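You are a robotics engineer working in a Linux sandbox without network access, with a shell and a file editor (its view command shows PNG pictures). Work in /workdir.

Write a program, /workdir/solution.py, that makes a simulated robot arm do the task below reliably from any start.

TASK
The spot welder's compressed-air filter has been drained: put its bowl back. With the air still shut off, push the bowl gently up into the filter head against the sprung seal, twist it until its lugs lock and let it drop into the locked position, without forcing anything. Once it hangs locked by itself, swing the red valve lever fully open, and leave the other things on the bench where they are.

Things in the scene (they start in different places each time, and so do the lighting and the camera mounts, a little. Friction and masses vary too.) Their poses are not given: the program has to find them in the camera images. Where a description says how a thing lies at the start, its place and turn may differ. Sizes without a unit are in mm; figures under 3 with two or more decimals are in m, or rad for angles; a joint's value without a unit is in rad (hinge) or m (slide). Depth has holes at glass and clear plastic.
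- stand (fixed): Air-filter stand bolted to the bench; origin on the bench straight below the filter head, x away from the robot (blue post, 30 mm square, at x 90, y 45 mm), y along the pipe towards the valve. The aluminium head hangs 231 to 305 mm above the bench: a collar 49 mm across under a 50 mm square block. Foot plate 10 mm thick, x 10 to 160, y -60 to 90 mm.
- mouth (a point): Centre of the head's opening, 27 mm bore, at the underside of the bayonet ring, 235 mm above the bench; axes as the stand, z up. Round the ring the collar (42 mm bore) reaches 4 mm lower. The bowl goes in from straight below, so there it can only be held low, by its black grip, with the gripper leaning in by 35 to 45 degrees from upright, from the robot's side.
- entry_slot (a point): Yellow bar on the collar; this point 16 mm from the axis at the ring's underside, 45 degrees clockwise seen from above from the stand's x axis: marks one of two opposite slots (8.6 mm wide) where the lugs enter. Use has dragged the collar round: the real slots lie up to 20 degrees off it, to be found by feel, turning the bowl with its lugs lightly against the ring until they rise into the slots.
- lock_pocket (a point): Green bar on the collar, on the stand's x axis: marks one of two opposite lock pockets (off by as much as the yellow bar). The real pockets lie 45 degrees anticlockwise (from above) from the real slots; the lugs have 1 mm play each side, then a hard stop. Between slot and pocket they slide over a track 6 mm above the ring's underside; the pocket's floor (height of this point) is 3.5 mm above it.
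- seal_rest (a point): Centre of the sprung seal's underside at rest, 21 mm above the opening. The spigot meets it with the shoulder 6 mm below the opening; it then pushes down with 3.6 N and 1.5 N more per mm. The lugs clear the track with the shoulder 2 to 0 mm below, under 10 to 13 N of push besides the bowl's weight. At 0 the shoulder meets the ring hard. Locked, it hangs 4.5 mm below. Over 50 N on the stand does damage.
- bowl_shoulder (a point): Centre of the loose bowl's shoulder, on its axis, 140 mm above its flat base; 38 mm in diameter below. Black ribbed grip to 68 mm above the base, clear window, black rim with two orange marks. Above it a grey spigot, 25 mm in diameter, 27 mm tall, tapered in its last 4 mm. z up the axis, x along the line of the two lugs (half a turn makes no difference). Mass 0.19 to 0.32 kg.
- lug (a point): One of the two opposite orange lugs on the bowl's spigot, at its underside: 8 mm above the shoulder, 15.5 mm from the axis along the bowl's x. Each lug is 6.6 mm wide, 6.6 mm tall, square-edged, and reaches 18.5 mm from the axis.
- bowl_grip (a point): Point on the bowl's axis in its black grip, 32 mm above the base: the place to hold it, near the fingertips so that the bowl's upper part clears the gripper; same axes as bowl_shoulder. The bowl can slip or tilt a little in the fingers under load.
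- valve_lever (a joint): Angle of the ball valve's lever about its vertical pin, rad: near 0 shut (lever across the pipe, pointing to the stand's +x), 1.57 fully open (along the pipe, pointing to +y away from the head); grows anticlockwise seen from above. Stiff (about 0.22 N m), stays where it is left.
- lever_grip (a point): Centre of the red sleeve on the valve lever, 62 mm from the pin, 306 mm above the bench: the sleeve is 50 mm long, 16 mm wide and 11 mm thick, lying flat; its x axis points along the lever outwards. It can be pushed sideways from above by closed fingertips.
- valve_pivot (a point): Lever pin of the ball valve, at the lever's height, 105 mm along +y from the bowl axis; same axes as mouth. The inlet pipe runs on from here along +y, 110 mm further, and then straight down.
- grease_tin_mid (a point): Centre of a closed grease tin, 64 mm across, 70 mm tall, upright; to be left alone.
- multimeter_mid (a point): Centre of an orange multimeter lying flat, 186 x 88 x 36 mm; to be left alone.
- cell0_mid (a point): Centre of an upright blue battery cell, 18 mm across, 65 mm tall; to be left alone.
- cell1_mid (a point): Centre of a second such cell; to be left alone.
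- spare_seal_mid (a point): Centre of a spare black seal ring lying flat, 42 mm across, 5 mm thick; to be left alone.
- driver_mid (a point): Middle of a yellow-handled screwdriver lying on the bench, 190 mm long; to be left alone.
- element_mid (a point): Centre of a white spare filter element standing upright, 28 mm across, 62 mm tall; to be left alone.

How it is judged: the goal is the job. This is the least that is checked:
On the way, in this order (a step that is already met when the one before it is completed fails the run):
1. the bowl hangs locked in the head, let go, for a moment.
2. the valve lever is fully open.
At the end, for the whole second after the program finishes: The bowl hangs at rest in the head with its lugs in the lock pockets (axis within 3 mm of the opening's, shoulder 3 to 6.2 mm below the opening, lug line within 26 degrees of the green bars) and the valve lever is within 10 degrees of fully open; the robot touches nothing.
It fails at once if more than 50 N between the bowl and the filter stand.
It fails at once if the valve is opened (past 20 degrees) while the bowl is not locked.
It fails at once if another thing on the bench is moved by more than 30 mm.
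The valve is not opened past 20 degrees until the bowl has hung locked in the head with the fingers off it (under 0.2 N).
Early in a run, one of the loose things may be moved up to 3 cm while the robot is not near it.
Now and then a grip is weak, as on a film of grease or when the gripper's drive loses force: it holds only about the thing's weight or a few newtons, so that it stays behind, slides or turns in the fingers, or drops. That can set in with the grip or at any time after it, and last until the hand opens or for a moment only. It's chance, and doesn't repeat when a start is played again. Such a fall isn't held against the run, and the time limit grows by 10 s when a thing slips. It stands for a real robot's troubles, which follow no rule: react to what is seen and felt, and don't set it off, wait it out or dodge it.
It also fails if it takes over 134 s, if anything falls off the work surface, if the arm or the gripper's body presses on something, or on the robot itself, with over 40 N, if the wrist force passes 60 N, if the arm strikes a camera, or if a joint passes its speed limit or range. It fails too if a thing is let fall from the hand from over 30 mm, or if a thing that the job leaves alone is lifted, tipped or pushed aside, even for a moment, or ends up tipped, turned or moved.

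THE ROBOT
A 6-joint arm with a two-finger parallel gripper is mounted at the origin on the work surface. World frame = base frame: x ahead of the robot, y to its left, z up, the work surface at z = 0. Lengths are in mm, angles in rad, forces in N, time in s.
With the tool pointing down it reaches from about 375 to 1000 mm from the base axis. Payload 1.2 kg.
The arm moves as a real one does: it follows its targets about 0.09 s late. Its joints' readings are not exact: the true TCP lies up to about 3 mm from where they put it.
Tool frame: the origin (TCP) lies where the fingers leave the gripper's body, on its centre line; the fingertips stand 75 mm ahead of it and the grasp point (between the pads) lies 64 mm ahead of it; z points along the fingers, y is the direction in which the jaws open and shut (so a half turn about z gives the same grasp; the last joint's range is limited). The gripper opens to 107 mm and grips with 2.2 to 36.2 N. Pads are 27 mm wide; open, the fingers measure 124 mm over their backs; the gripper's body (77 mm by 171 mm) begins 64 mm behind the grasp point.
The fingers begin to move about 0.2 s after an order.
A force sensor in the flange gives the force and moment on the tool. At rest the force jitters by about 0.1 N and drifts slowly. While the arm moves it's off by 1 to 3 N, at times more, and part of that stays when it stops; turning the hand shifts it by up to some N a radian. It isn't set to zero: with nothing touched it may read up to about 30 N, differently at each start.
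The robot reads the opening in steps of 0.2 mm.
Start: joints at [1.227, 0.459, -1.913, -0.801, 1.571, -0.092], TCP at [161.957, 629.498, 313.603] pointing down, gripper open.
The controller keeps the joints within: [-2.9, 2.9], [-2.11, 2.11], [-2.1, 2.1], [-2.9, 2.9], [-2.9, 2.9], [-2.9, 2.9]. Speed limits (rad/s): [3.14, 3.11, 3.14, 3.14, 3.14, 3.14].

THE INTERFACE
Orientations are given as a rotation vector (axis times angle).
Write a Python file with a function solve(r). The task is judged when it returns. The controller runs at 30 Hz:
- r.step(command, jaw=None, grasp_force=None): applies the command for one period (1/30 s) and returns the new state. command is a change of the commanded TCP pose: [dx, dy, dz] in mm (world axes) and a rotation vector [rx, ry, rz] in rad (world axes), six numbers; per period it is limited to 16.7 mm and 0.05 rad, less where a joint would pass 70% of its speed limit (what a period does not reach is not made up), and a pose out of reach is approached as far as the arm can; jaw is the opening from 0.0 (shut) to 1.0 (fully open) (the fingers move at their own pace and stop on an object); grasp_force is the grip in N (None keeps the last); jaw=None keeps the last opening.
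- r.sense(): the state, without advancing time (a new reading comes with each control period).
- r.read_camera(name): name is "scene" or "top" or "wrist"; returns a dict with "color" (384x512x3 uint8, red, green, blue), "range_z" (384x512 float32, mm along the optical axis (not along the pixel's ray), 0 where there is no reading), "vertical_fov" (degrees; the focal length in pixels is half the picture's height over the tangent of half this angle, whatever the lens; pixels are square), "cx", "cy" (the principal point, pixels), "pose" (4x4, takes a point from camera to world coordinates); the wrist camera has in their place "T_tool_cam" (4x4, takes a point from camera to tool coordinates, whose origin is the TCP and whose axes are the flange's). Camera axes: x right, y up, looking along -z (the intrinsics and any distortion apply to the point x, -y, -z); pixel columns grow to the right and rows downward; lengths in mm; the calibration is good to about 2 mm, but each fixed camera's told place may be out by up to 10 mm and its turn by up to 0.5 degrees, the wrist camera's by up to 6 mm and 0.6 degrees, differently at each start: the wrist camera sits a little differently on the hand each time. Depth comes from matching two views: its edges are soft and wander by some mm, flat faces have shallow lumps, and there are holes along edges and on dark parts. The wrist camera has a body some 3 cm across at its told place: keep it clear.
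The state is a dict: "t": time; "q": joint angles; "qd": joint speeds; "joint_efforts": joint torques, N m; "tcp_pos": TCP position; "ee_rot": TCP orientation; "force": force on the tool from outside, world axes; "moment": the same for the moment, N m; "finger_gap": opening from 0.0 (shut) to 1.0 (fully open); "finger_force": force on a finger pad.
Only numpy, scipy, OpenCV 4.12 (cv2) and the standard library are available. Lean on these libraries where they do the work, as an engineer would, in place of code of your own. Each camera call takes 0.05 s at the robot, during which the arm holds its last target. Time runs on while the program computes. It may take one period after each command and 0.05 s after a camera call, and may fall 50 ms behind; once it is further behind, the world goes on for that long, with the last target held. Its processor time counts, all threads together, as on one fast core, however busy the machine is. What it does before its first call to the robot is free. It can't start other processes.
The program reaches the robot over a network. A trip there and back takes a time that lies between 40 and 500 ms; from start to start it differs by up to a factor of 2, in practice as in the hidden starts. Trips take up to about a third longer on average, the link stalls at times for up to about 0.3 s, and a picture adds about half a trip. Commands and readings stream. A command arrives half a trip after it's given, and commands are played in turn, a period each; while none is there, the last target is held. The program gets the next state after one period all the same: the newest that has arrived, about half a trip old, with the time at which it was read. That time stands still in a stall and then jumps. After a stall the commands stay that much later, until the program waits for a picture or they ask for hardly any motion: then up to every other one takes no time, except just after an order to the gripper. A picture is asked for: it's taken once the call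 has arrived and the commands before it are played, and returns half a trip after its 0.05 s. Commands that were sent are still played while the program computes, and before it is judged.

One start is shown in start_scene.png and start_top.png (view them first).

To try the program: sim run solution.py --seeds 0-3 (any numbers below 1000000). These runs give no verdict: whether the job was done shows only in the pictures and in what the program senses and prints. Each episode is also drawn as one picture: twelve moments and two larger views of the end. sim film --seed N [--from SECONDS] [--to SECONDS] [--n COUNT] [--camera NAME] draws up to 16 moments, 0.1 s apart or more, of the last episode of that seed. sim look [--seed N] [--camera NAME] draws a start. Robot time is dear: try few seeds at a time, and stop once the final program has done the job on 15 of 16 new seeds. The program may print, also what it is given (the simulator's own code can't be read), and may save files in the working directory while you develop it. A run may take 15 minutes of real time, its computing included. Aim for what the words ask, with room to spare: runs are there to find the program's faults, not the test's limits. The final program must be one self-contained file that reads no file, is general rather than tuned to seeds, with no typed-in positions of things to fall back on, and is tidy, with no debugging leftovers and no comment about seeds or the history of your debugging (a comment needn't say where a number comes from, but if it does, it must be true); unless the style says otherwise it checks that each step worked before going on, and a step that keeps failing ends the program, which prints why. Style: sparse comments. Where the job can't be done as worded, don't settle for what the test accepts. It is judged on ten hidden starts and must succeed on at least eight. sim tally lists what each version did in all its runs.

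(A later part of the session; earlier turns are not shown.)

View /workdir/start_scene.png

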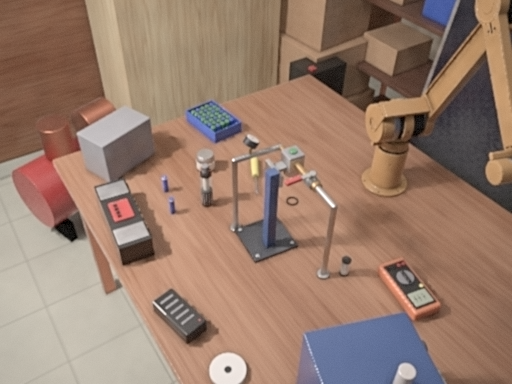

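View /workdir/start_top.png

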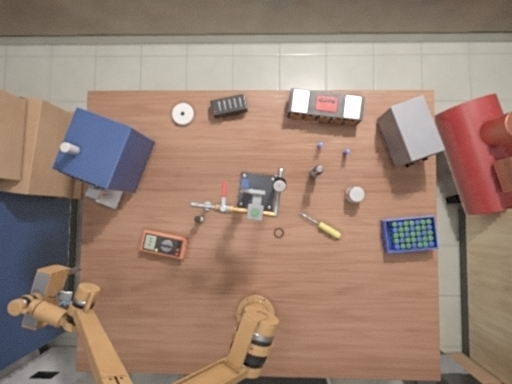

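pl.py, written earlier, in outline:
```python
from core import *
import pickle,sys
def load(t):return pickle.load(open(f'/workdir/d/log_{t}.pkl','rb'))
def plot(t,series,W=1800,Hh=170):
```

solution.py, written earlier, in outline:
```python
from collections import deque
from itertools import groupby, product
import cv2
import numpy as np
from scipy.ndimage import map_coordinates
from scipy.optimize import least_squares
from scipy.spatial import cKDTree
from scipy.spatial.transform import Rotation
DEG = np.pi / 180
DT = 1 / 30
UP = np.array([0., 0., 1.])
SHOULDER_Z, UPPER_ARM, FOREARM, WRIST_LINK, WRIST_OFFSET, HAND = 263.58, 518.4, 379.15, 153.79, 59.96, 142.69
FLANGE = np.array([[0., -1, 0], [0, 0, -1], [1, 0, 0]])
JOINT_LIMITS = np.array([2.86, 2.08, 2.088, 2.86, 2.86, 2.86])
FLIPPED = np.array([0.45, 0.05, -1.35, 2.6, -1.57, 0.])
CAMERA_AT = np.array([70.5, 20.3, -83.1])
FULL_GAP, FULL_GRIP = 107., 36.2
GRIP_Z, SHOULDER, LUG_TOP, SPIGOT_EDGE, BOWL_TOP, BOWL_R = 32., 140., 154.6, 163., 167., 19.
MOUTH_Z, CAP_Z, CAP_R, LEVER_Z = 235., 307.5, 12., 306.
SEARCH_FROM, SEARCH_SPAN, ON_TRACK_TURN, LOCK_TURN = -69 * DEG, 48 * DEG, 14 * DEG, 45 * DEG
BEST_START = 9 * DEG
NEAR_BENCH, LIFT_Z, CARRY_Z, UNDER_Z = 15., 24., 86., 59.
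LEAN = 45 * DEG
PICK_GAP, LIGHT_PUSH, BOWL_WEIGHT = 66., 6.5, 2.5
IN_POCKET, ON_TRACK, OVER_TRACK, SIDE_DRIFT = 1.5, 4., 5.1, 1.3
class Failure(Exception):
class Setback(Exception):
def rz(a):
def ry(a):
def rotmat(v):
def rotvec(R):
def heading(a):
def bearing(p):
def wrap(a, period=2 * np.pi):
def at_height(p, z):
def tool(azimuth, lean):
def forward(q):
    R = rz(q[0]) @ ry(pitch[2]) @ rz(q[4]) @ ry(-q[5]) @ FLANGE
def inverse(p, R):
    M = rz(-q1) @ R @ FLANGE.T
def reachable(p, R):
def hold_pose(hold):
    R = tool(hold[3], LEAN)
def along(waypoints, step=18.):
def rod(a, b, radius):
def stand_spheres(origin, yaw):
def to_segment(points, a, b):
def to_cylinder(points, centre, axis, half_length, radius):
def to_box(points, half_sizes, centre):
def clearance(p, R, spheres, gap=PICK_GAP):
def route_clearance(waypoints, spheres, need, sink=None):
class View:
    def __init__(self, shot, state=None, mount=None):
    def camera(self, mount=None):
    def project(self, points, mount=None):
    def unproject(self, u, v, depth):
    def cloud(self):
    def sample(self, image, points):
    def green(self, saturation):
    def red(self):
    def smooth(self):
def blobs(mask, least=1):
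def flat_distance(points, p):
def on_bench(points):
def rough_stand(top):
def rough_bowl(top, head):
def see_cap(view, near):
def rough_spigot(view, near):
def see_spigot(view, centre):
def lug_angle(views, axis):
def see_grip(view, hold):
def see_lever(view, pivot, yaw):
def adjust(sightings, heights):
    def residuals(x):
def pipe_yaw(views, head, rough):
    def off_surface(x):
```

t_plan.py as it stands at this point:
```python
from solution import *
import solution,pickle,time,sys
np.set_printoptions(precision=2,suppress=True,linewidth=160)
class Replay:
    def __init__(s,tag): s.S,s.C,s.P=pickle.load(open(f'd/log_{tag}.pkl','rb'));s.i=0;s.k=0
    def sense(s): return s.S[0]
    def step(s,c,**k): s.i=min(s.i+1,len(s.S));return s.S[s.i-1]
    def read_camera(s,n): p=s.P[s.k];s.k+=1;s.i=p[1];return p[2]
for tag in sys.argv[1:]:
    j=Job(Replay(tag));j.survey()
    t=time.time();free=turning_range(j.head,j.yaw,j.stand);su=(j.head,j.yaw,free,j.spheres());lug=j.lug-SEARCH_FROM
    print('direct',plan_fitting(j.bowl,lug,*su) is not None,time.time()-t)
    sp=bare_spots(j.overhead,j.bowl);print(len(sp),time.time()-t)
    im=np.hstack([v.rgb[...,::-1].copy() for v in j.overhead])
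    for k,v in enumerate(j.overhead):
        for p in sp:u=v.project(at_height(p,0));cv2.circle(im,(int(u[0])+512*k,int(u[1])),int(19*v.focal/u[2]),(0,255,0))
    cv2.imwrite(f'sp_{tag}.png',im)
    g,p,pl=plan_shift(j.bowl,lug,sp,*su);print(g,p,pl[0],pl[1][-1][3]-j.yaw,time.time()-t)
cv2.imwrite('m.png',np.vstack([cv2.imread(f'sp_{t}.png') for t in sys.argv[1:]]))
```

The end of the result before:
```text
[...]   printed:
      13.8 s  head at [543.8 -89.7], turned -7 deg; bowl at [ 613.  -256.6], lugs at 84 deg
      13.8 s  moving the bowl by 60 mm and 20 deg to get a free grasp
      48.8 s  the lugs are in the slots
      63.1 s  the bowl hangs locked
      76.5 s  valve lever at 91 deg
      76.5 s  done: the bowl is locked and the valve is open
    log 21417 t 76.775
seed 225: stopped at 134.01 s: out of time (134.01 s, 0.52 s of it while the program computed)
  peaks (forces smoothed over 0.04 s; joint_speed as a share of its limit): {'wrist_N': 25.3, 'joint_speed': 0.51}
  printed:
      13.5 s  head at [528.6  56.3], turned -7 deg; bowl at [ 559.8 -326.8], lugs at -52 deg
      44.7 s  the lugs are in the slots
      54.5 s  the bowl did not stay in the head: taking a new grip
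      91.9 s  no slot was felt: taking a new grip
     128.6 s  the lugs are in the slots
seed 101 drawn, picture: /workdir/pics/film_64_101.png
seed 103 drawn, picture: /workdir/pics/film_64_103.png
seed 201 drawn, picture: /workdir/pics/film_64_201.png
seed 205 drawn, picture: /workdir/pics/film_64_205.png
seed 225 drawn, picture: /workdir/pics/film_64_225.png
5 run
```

```bash
cd /workdir && sim tally | tail -2; sim film --seed 225 --from 44 --to 60 --n 16 --camera wrist; sim film --seed 101 --from 16.5 --to 25 --n 12 --camera wrist; python3 - <<'E'
from solution import *
import pickle
S,C,P=pickle.load(open('d/log_5429.pkl','rb'))
for s in S[::4]:
    if 16<s['t']<25:print(round(s['t'],2),s['tcp_pos'].round(1),s['force'].round(1),round(s['finger_gap']*107,1),round(s['finger_force'],1))
E
```

```text
version 20, dev.py: 5 runs, on seeds 101,103,201,205,225; peak wrist force 25 N, highest fall 51 mm, largest shift of a thing to be left alone 0 mm
The program as it stands hasn't run.
picture: /workdir/pics/part_3_225.png
picture: /workdir/pics/part_4_101.png
16.13 [ 409.4 -226.8  272.1] [ 16.8 -38.2 -10.2] 66.1 0.0
16.26 [ 414.5 -229.6  243.7] [ 17.9 -39.  -10.9] 66.1 0.0
16.38 [ 418.5 -231.8  220. ] [ 17.7 -38.  -11.2] 66.1 0.0
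16.53 [ 421.1 -233.2  205.6] [ 17.8 -38.1 -10.8] 66.1 0.0
16.67 [ 421.9 -233.5  204.5] [ 17.3 -38.1 -10.5] 66.1 0.0
16.75 [ 423.7 -234.5  203.8] [ 16.8 -38.4 -10. ] 66.1 0.0
16.91 [ 431.  -238.6  195.8] [ 16.8 -37.7 -11.2] 66.1 0.0
17.07 [ 441.8 -244.5  182.3] [ 17.3 -38.4 -10.9] 66.1 0.0
17.2 [ 451.1 -249.6  171.2] [ 17.5 -37.9  -9.9] 66.1 0.0
17.32 [ 459.8 -254.5  161.4] [ 17.3 -38.5 -10.3] 66.1 0.0
17.47 [ 468.4 -259.2  151.4] [ 17.3 -38.  -10.6] 66.1 0.0
17.58 [ 472.6 -261.5  146.4] [ 17.5 -38.2 -11. ] 66.1 0.0
17.7 [ 474.1 -262.4  145. ] [ 17.7 -38.5 -10.3] 66.1 0.0
17.87 [ 474.2 -262.4  145. ] [ 17.4 -38.6 -10.2] 60.2 0.0
17.98 [ 474.2 -262.4  145. ] [ 16.4 -38.9  -9.9] 38.0 1.8
18.12 [ 474.2 -262.4  145. ] [ 17.6 -38.2 -10.7] 37.5 36.2
18.26 [ 474.2 -262.4  145. ] [ 17.3 -38.2 -11.6] 37.5 36.2
18.4 [ 474.2 -262.4  145.1] [ 17.3 -38.4 -11.8] 37.5 36.2
18.51 [ 474.2 -262.4  145.2] [ 17.1 -38.6 -12.7] 37.5 36.2
18.66 [ 474.  -262.3  147.2] [ 16.9 -38.6 -13.2] 37.5 36.2
18.78 [ 474.2 -262.4  152. ] [ 17.6 -38.9 -13.4] 37.5 36.2
18.88 [ 474.2 -262.5  157.3] [ 16.6 -39.2 -13.4] 37.5 36.2
19.04 [ 474.4 -262.6  165.2] [ 17.9 -39.  -13.1] 37.5 36.2
19.18 [ 474.4 -262.6  168.8] [ 17.2 -38.6 -13.2] 37.5 36.2
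19.84 [ 474.3 -262.5  169.4] [ 17.3 -38.4 -13.4] 37.5 36.2
19.98 [ 474.3 -262.5  169.4] [ 17.5 -38.5 -13.5] 37.5 36.2
20.62 [ 474.3 -262.5  169.4] [ 17.4 -38.2 -13.3] 37.5 36.2
20.92 [ 474.3 -262.5  169.2] [ 17.4 -38.5 -13.1] 37.5 36.2
20.99 [ 474.3 -262.5  169.2] [ 17.4 -38.5 -13.1] 37.5 36.2
21.19 [ 474.3 -262.4  169.3] [ 17.4 -38.5 -13.3] 37.5 36.2
21.31 [ 473.9 -263.1  169.4] [ 17.5 -39.  -13.1] 37.5 36.2
21.45 [ 469.3 -267.9  169.5] [ 18.7 -38.5 -14.7] 37.5 36.2
21.56 [ 462.8 -274.4  169.6] [ 17.1 -38.  -13.1] 37.5 36.2
21.73 [ 450.2 -288.2  169.6] [ 17.8 -37.8 -13.5] 37.5 36.2
21.86 [ 441.9 -298.3  169.5] [ 18.5 -38.2 -12.4] 37.5 36.2
22.0 [ 435.  -307.2  168.8] [ 18.4 -39.3 -12.9] 37.5 36.2
22.57 [ 432.3 -310.4  169.1] [ 19.2 -39.2 -12.7] 37.5 36.2
22.67 [ 432.4 -310.4  169.2] [ 19.1 -39.4 -12.9] 37.5 36.2
22.86 [ 432.4 -310.4  169.2] [ 19.  -39.4 -12.9] 37.5 36.2
22.98 [ 432.4 -310.4  169.2] [ 19.1 -39.4 -12.7] 37.5 36.2
23.07 [ 432.6 -310.7  168.8] [ 18.6 -39.6 -12.5] 37.5 36.2
23.23 [ 432.7 -310.8  163.6] [ 18.1 -40.  -12.9] 37.5 36.2
23.37 [ 432.5 -310.5  154.9] [ 19.  -39.9 -12.3] 37.5 36.2
23.51 [ 432.3 -310.3  148.6] [ 19.1 -39.6 -13.1] 37.5 36.2
23.62 [ 432.3 -310.3  146.9] [ 18.9 -39.8 -12.9] 37.5 36.2
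23.74 [ 432.4 -310.4  146.9] [ 18.7 -39.5 -12.4] 37.5 36.2
23.93 [ 432.4 -310.4  146.9] [ 18.7 -39.6 -12.7] 37.5 36.2
24.03 [ 432.4 -310.4  146.8] [ 19.  -39.5 -12.7] 37.5 36.2
24.15 [ 432.4 -310.4  146.8] [ 18.9 -39.7 -12.5] 37.5 36.2
24.32 [ 432.4 -310.4  146.8] [ 18.9 -39.8 -12.6] 37.5 36.2
24.43 [ 432.5 -310.5  146.7] [ 19.  -39.7 -12.8] 37.5 36.2
24.59 [ 432.5 -310.5  146. ] [ 19.  -39.8 -12.5] 37.5 36.2
24.72 [ 432.4 -310.4  145.3] [ 19.4 -39.6 -13.1] 37.5 36.2
24.84 [ 432.4 -310.4  144.7] [ 18.8 -39.3 -12.8] 37.5 36.2
24.97 [ 432.5 -310.4  144.3] [ 18.8 -39.4 -10.1] 37.5 36.2
```

View /workdir/pics/part_3_225.png

```bash
cd /workdir && python3 - <<'E'
from solution import *
import pickle,solution
np.set_printoptions(precision=2,suppress=True,linewidth=160)
for tag in(5429,11964,21417):
  S,C,P=pickle.load(open(f'd/log_{tag}.pkl','rb'))
  v0=[]
  import t_plan
E
cat > t_grip.py <<'E'
from solution import *
import solution,pickle,sys
np.set_printoptions(precision=2,suppress=True,linewidth=160)
exec(open('t_plan.py').read().split('for tag')[0])
ims=[]
for tag,raised in((5429,68),(11964,68),(21417,28)):
    R=Replay(tag);j=Job(R);j.survey()
    for n,i,shot in R.P[R.k:R.k+4]:
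        st=R.S[i+1];v=View(shot,st,j.arm.mount);Rm=rotmat(st['ee_rot']);p0,R0=hold_pose(np.zeros(4))
        h=np.r_[st['tcp_pos']-Rm@R0.T@p0,bearing(Rm[:,2])]
        print(round(st['t'],1),h,np.array(see_grip(v,shifted(h,up=-raised)) or 0),np.array(see_grip(v,h) or 0))
        d=cv2.applyColorMap(np.clip((v.depth-100)*1.2,0,255).astype('u1'),cv2.COLORMAP_JET)
        if n=='wrist' and st['t']<24:ims.append(np.hstack([v.rgb[...,::-1],d]))
ims=ims[:6]+[ims[0]*0]*(len(ims[:6])%2)
cv2.imwrite('m.png',np.vstack([np.hstack(ims[i:i+2]) for i in range(0,len(ims),2)]))
E
python3 t_grip.py
```

View /workdir/m.png

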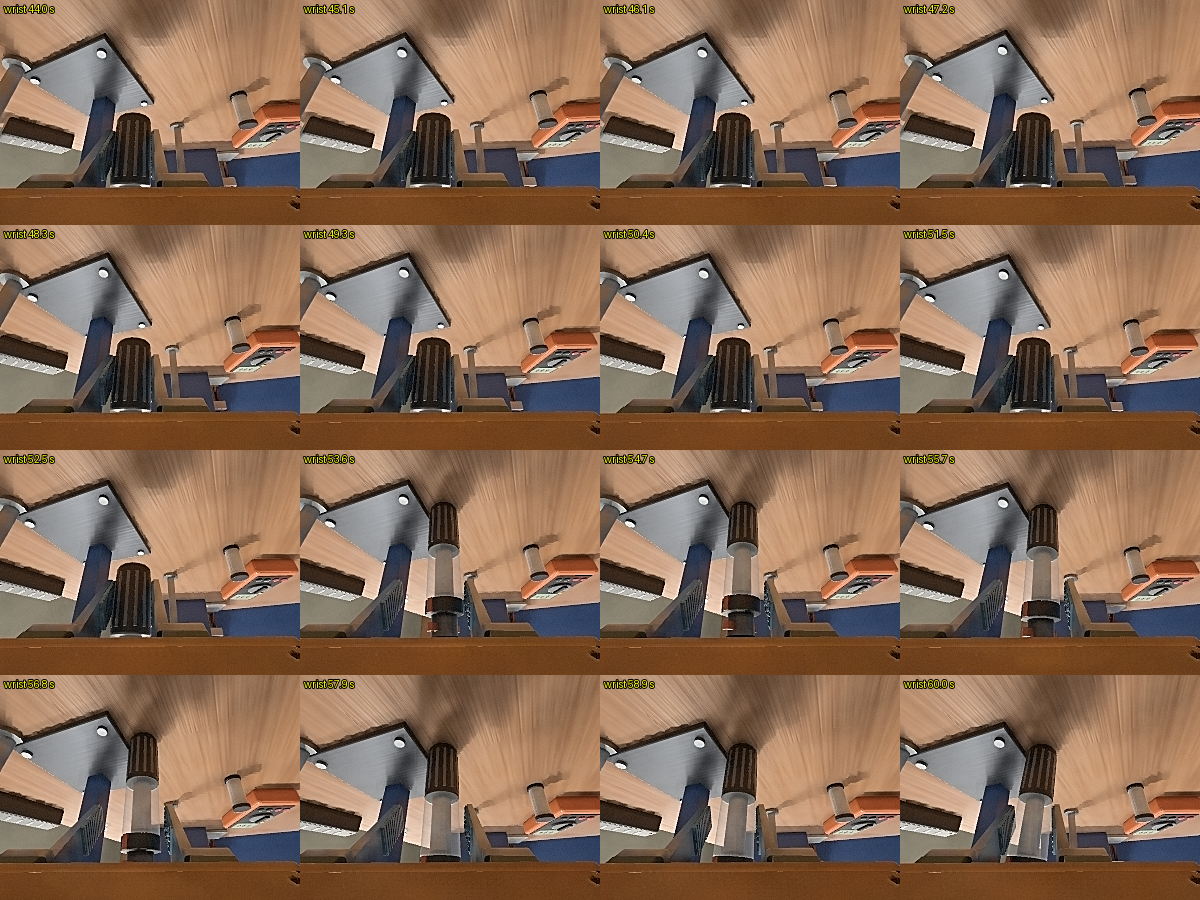

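```text
  13.3 s  head at [527.8  53.2], turned 2 deg; bowl at [ 517.9 -286.6], lugs at -43 deg
19.8 [ 517.88 -286.6    92.07   -0.51] [34.45  1.23 -0.01] [34.45  0.29 -0.01]
20.7 [ 517.91 -286.62   92.09   -0.51] [35.06  1.22 -0.01] [35.06  0.62 -0.01]
22.6 [ 482.02 -313.8    91.76   -0.07] [28.16  1.22 -0.01] [28.16  0.84 -0.01]
30.6 [ 556.   -314.59  221.93    0.27] 0 0
  13.3 s  head at [502.7 -36.9], turned 8 deg; bowl at [ 513.1 -338.8], lugs at -67 deg
19.4 [ 513.23 -338.97   92.21   -0.58] [28.99  0.96 -0.01] [28.99  0.04 -0.01]
21.1 [ 463.27 -305.9    92.24   -1.01] [28.84  0.94 -0.01] [28.84  0.02 -0.01]
29.2 [ 463.16 -305.96   24.14   -0.22] 0 [27.14  0.05 -0.01]
32.1 [465.22 -86.54  58.99   0.31] 0 [61.51  0.08 -0.  ]
  13.8 s  head at [543.8 -89.7], turned -7 deg; bowl at [ 613.  -256.6], lugs at 84 deg
20.4 [ 613.05 -256.44   51.73   -0.13] [27.49  0.45 -0.01] [27.49  0.19 -0.01]
22.1 [ 636.16 -201.14   51.7     0.22] [27.26  0.44 -0.01] [27.26  0.25 -0.01]
29.4 [ 636.23 -201.21   23.89    0.15] [26.97  0.91 -0.01] [27.33  0.62 -0.01]
32.3 [ 498.4  -131.82   58.73    0.14] [61.62  1.01 -0.02] [61.92  0.65 -0.01]
Traceback (most recent call last):
  File "<stdin>", line 7, in <module>
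  File "/workdir/t_plan.py", line 19, in <module>
    cv2.imwrite('m.png',np.vstack([cv2.imread(f'sp_{t}.png') for t in sys.argv[1:]]))
                        ~~~~~~~~~^^^^^^^^^^^^^^^^^^^^^^^^^^^^^^^^^^^^^^^^^^^^^^^^^^^
ValueError: need at least one array to concatenate
```

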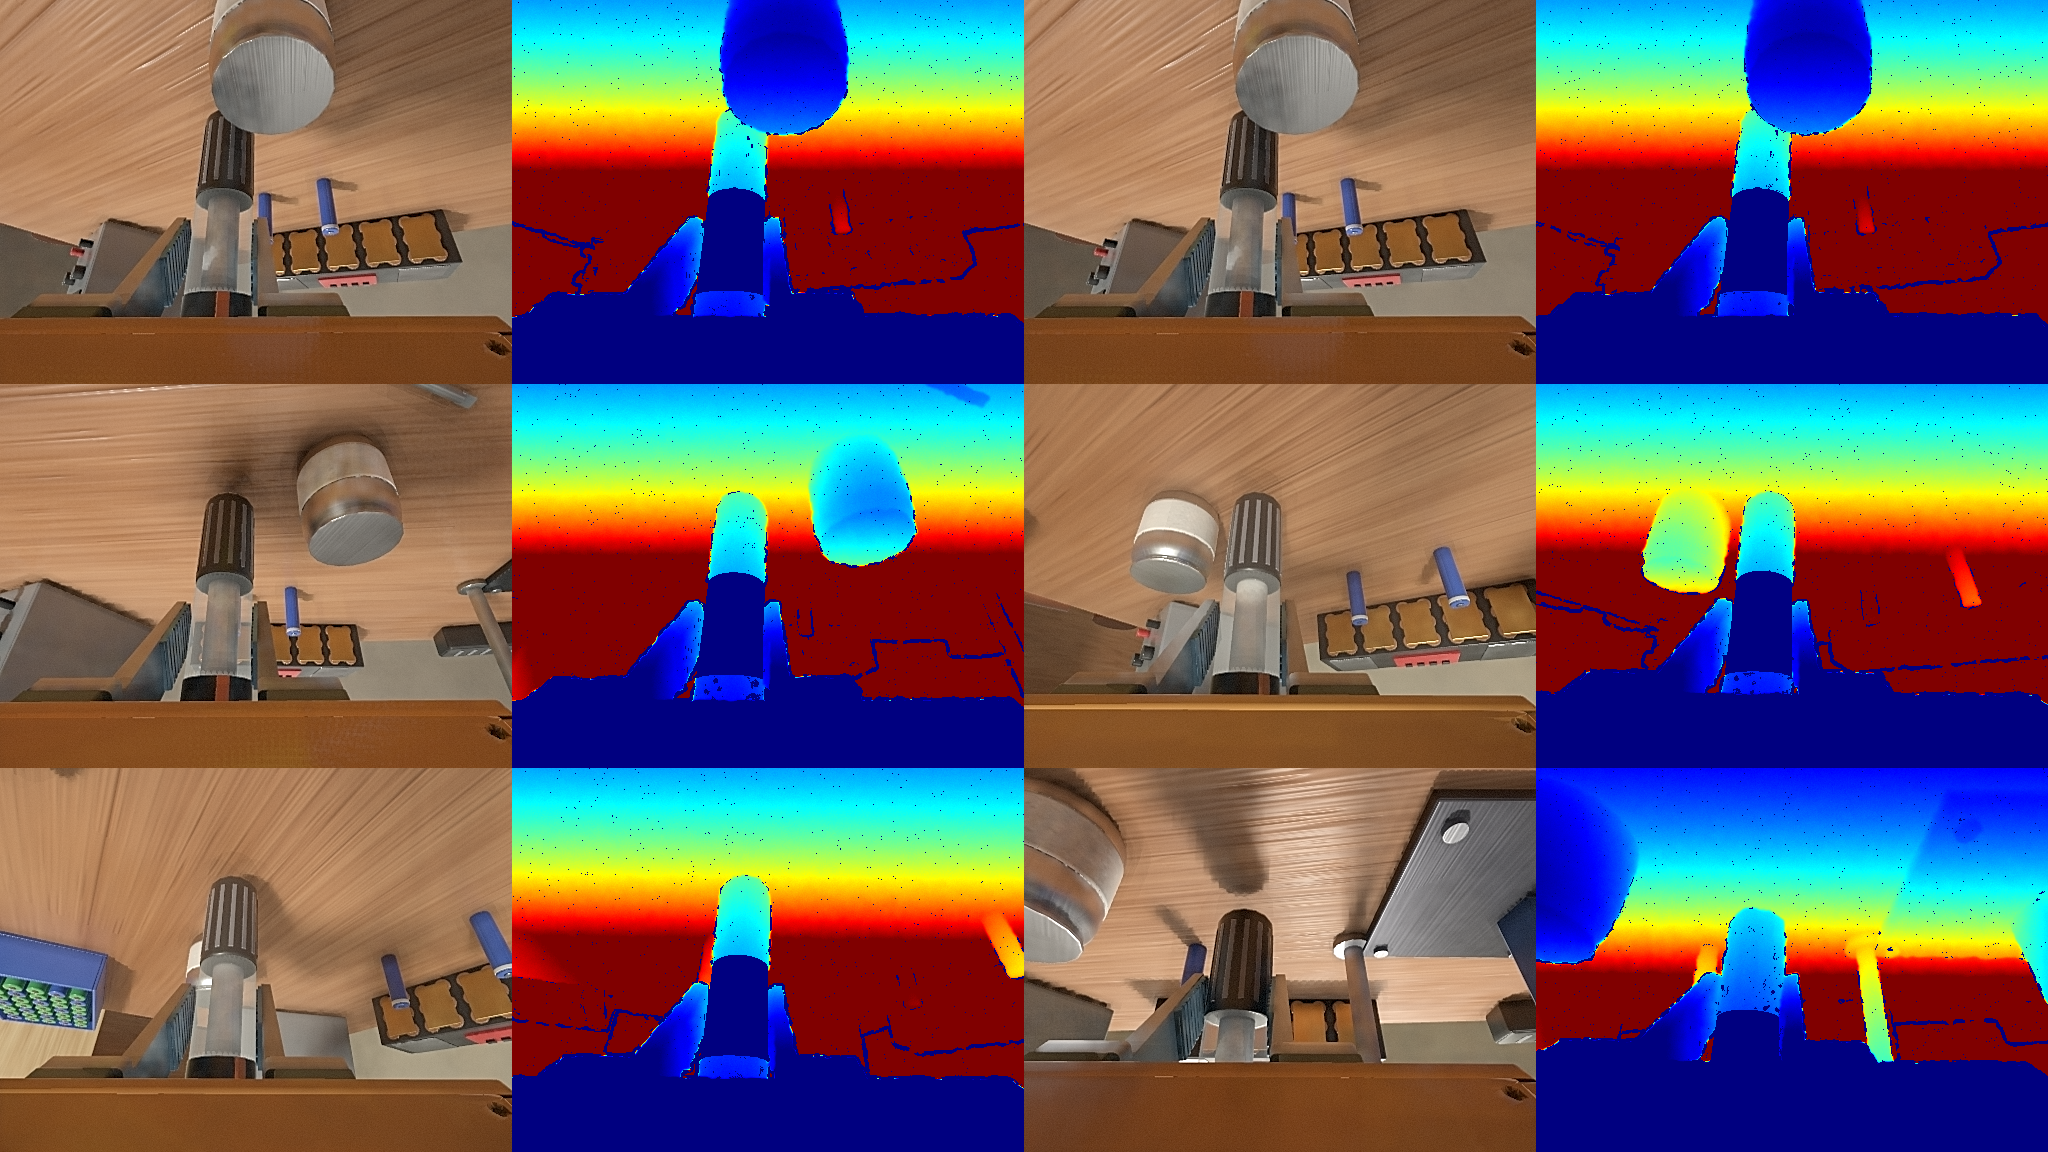

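```bash
cd /workdir && cat > devstop.py <<'E'

_st=_Log.step
def _step(s,c,**k):
    if s.states and s.states[-1]['t']>STOP: raise RuntimeError('stop')
    return _st(s,c,**k)
_Log.step=_step
def _trace(name):
    f=getattr(Job,name)
    def g(s,*a,**k):
        t=s.arm.state['t'];r=f(s,*a,**k)
        print(f"   {t:.1f}-{s.arm.state['t']:.1f} {name}",np.round(a,2),k,'->',np.round(r,2) if r is not None else '', 'hold',s.hold,'push %.1f'%s.push(),'bias %.1f'%s.sight_bias);return r
    setattr(Job,name,g)
for _n in('creep','twist','seen_height','let_down','find_slot'):_trace(_n)
E
(cat solution.py devwrap.py devstop.py; echo STOP=57) > dev.py; sim run dev.py --seeds 225 2>&1 | grep -v '^ *File\|\^\^'
```

```text
seed 225: ran (33.17 s, 0.51 s of it while the program computed)
  peaks (forces smoothed over 0.04 s; joint_speed as a share of its limit): {'wrist_N': 7.34, 'joint_speed': 0.51}
  printed:
      13.5 s  head at [528.6  56.3], turned -7 deg; bowl at [ 559.8 -326.8], lugs at -52 deg
    Traceback (most recent call last):
    numpy._core._exceptions._UFuncOutputCastingError: Cannot cast ufunc 'multiply' output from dtype('float64') to dtype('bool') with casting rule 'same_kind'
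    log 28485 t 31.6
seed 225 drawn, picture: /workdir/pics/film_65_225.png
1 run
```

```bash
cd /workdir && sed -i 's/np.round(r,2) if r is not None else ..,/r,/' devstop.py && (cat solution.py devwrap.py devstop.py; echo STOP=57) > dev.py; sim run dev.py --seeds 225 2>&1 | grep -v '^ *File\|\^\^'; python3 pl.py 28485 31 57
```

View /workdir/m.png

```text
seed 225: ran (58.63 s, 0.79 s of it while the program computed)
  peaks (forces smoothed over 0.04 s; joint_speed as a share of its limit): {'wrist_N': 23.69, 'joint_speed': 0.51}
  printed:
      13.5 s  head at [528.8  56.1], turned -6 deg; bowl at [ 559.8 -326.8], lugs at -52 deg
       27.2-31.7 creep [78.5  3.2  5. ] {'yielding': True} -> False hold [528.83  56.56  78.5    0.85] push 3.2 bias 4.5
       31.7-31.8 creep [85.8  1.6  3. ] {'yielding': True} -> True hold [528.83  56.56  78.21   0.85] push 3.2 bias 4.5
       37.5-40.8 creep [81.77  2.    6.  ] {} -> False hold [528.83  56.56  81.77   1.16] push 4.7 bias 4.5
       31.7-40.8 find_slot [] {} -> 1.162599586937171 hold [528.83  56.56  81.77   1.16] push 4.7 bias 4.5
       42.3-45.0 creep [95.5  2.8  2.2] {} -> True hold [528.83  56.56  86.72   1.16] push 3.0 bias 4.3
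      45.0 s  the lugs are in the slots
       45.0-47.3 creep [91.82  3.   19.  ] {} -> False hold [528.83  56.56  91.82   1.16] push 13.2 bias 4.3
       47.8-51.9 twist [1.81] {} -> 1.8098832722005678 hold [528.83  56.56  92.46   1.81] push 7.5 bias 4.3
       51.9-55.2 creep [82.06  1.7  -6.  ] {} -> True hold [528.83  56.56  90.12   1.81] push -6.0 bias 4.3
       55.2-56.0 seen_height [] {} -> 90.46155673426975 hold [528.83  56.56  90.12   1.81] push -10.3 bias 4.3
    Traceback (most recent call last):
    RuntimeError: stop
    log 28485 t 57.0333
seed 225 drawn, picture: /workdir/pics/film_66_225.png
1 run
```

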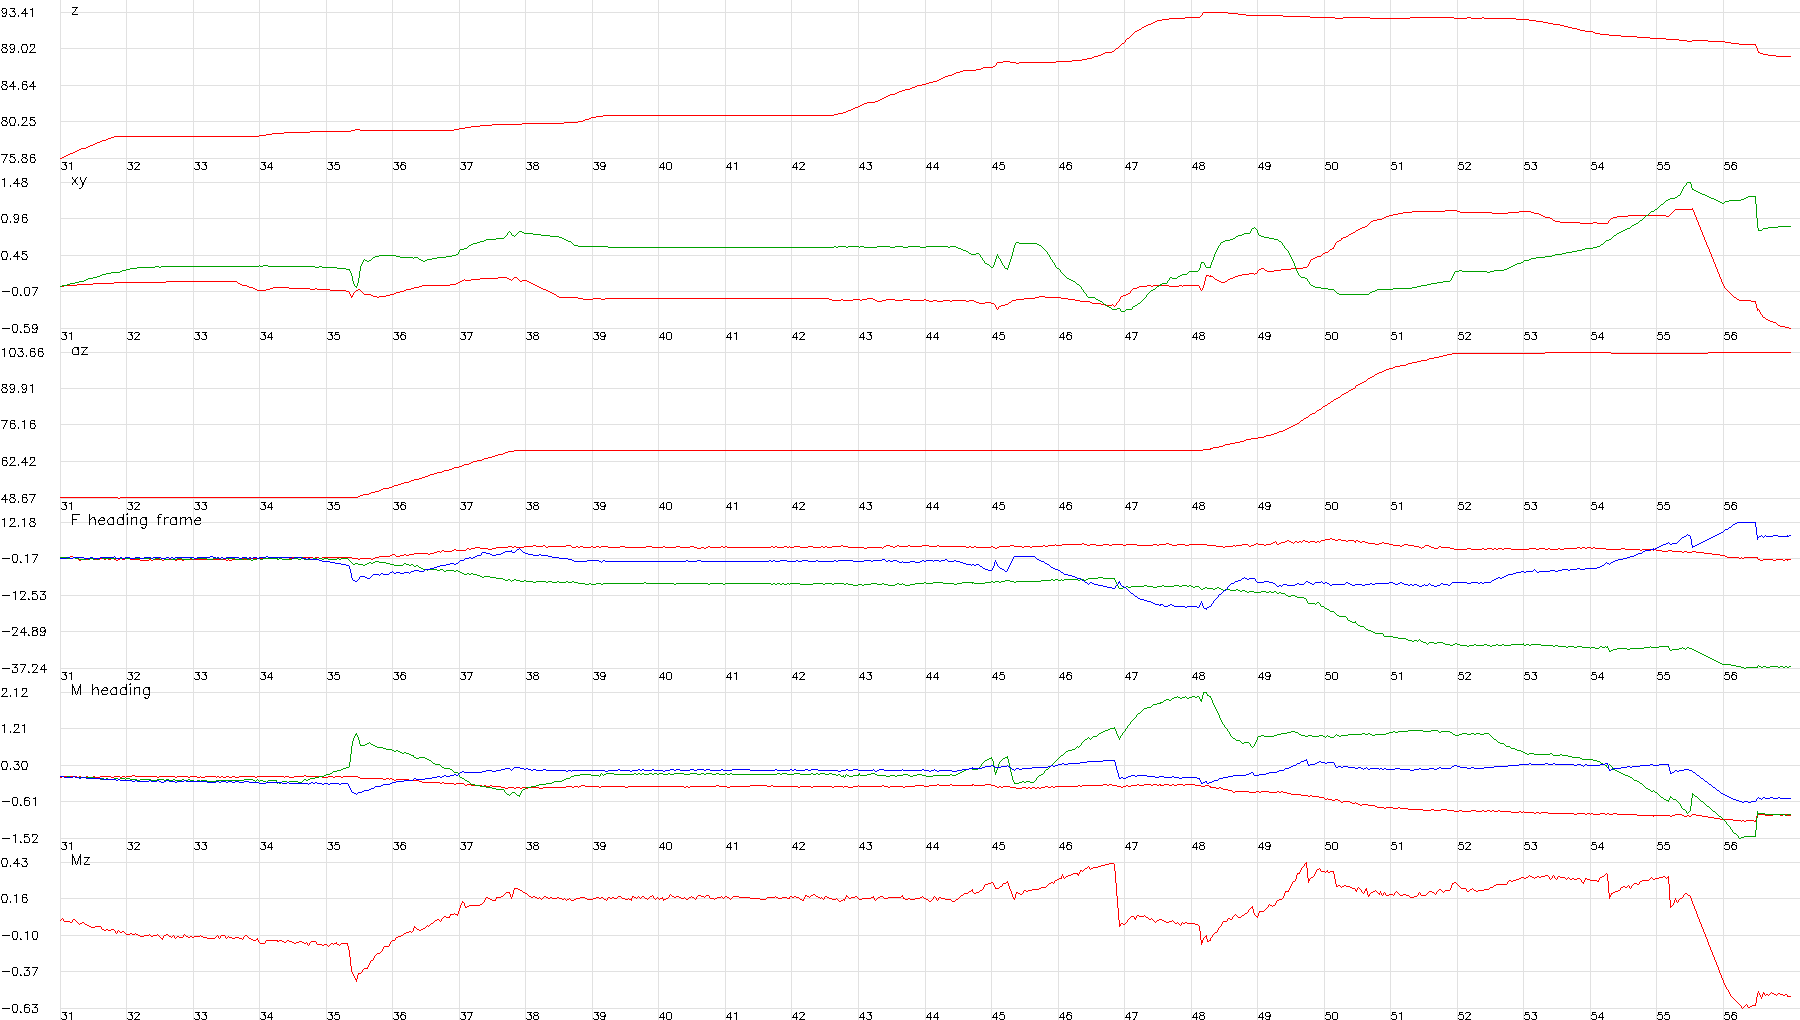

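```bash
cd /workdir && cat > pl2.py <<'E'
from pl import *
def g2(tag,t0,t1):
    S=[s for s in load(tag)[0] if t0<=s['t']<=t1];t=np.array([s['t'] for s in S]);g=lambda k:np.array([s[k] for s in S])
    R=np.array([rotmat(s['ee_rot']) for s in S]);az=np.arctan2(R[:,1,2],R[:,0,2])
    from solution import hold_pose as hp
    p0,R0=hp(np.zeros(4));B=g('tcp_pos')+R@(R0.T@(np.array([0,0,140])-p0))
    F=g('force');M=g('moment');F-=F[:8].mean(0);M-=M[:8].mean(0)
    return plot(t,[('z',B[:,2]-140),('xy',B[:,:2]-B[0,:2]),('az',az/DEG),('F',F),('M',M)],Hh=190)
a=sys.argv[1:];cv2.imwrite('m.png',np.vstack([g2(a[i],float(a[i+1]),float(a[i+2])) for i in range(0,len(a),3)]))
E
python3 pl2.py 28485 26.8 57 25027 46.5 76
```

View /workdir/m.png

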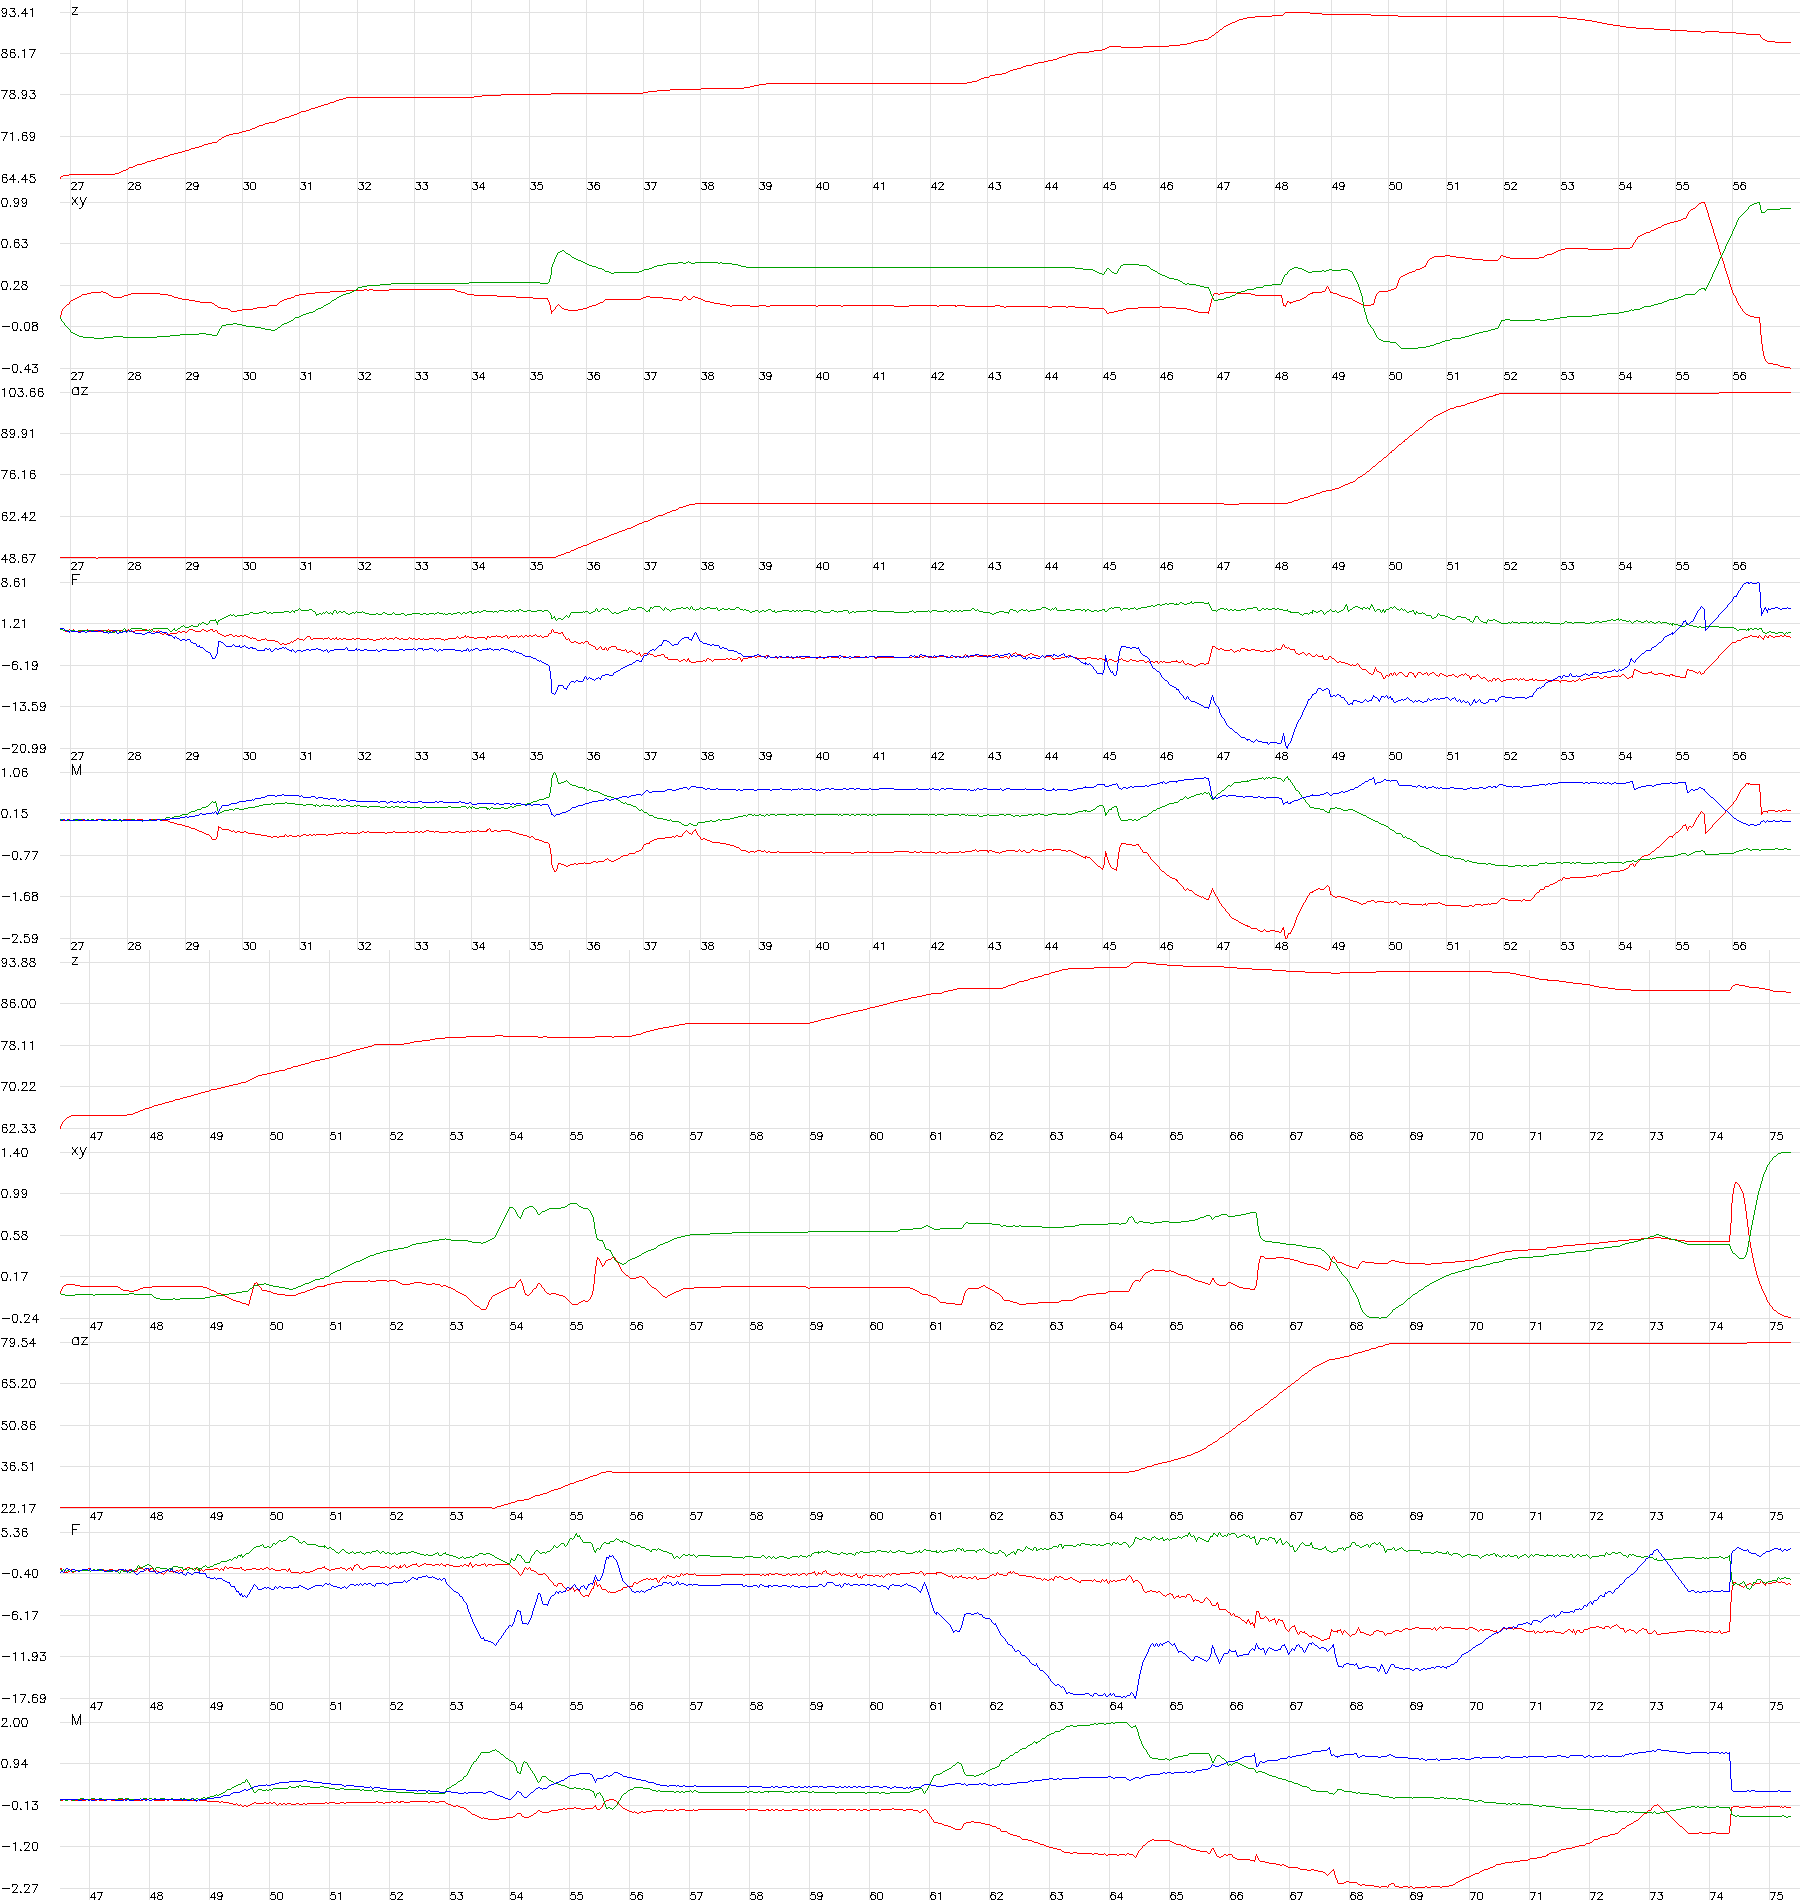

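```bash
cd /workdir && cat > t_top.py <<'E'
from solution import *
import solution,pickle,sys,io,contextlib
np.set_printoptions(precision=1,suppress=True,linewidth=160)
exec(open('t_plan.py').read().split('for tag')[0])
for tag in(5429,11964,21417,12199,25027,28485):
    R=Replay(tag);j=Job(R)
    with contextlib.redirect_stdout(io.StringIO()):j.survey()
    o=[]
    for n,i,shot in R.P[R.k:]:
        if i+1>=len(R.S):continue
        st=R.S[i+1];v=View(shot,st,j.arm.mount);Rm=rotmat(st['ee_rot']);p0,R0=hold_pose(np.zeros(4))
        h=np.r_[st['tcp_pos']-Rm@R0.T@p0,bearing(Rm[:,2])];g=see_grip(v,h)
        if g is None or abs(Rm[2,2]+.707)>.02:continue
        l=(v.cloud()[v.smooth()]-at_height(h,0))@rz(h[3]);l=l[(abs(l[:,1])<7)&(abs(l[:,0]+19-g[1])<4)&(l[:,2]>g[0])&(l[:,2]<g[0]+85)]
        o.append(f"{g[0]-h[2]:.1f}/{np.percentile(l[:,2],99.5)-68-h[2]:.1f}")
    print(tag,o)
E
python3 t_top.py
```

```text
5429 ['-57.6/-67.9', '-57.0/-67.9', '-63.6/-67.8', '-25.7/-29.4', '-25.4/-29.3', '3.3/-0.2', '3.4/-0.2', '3.2/-0.2', '3.3/-0.2', '4.3/0.3']
11964 ['-63.2/-68.0', '-63.4/-68.0', '3.0/-1.0', '2.5/-1.0', '3.1/-0.8', '3.2/-0.7', '3.7/-0.4']
21417 ['-24.2/-27.9', '-24.4/-27.8', '3.4/-3.3', '3.2/-3.7', '3.7/-3.4', '3.7/-3.2', '3.8/-3.4']
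12199 ['2.3/-1.1', '2.7/-1.1', '3.2/-1.2', '3.2/-1.2', '3.0/-1.2']
25027 ['-23.7/-28.0', '3.5/0.3', '3.7/0.3', '4.7/0.5', '3.8/0.4', '3.8/0.5']
28485 ['4.1/0.9', '4.5/0.9', '4.3/0.9', '4.9/1.2']
```

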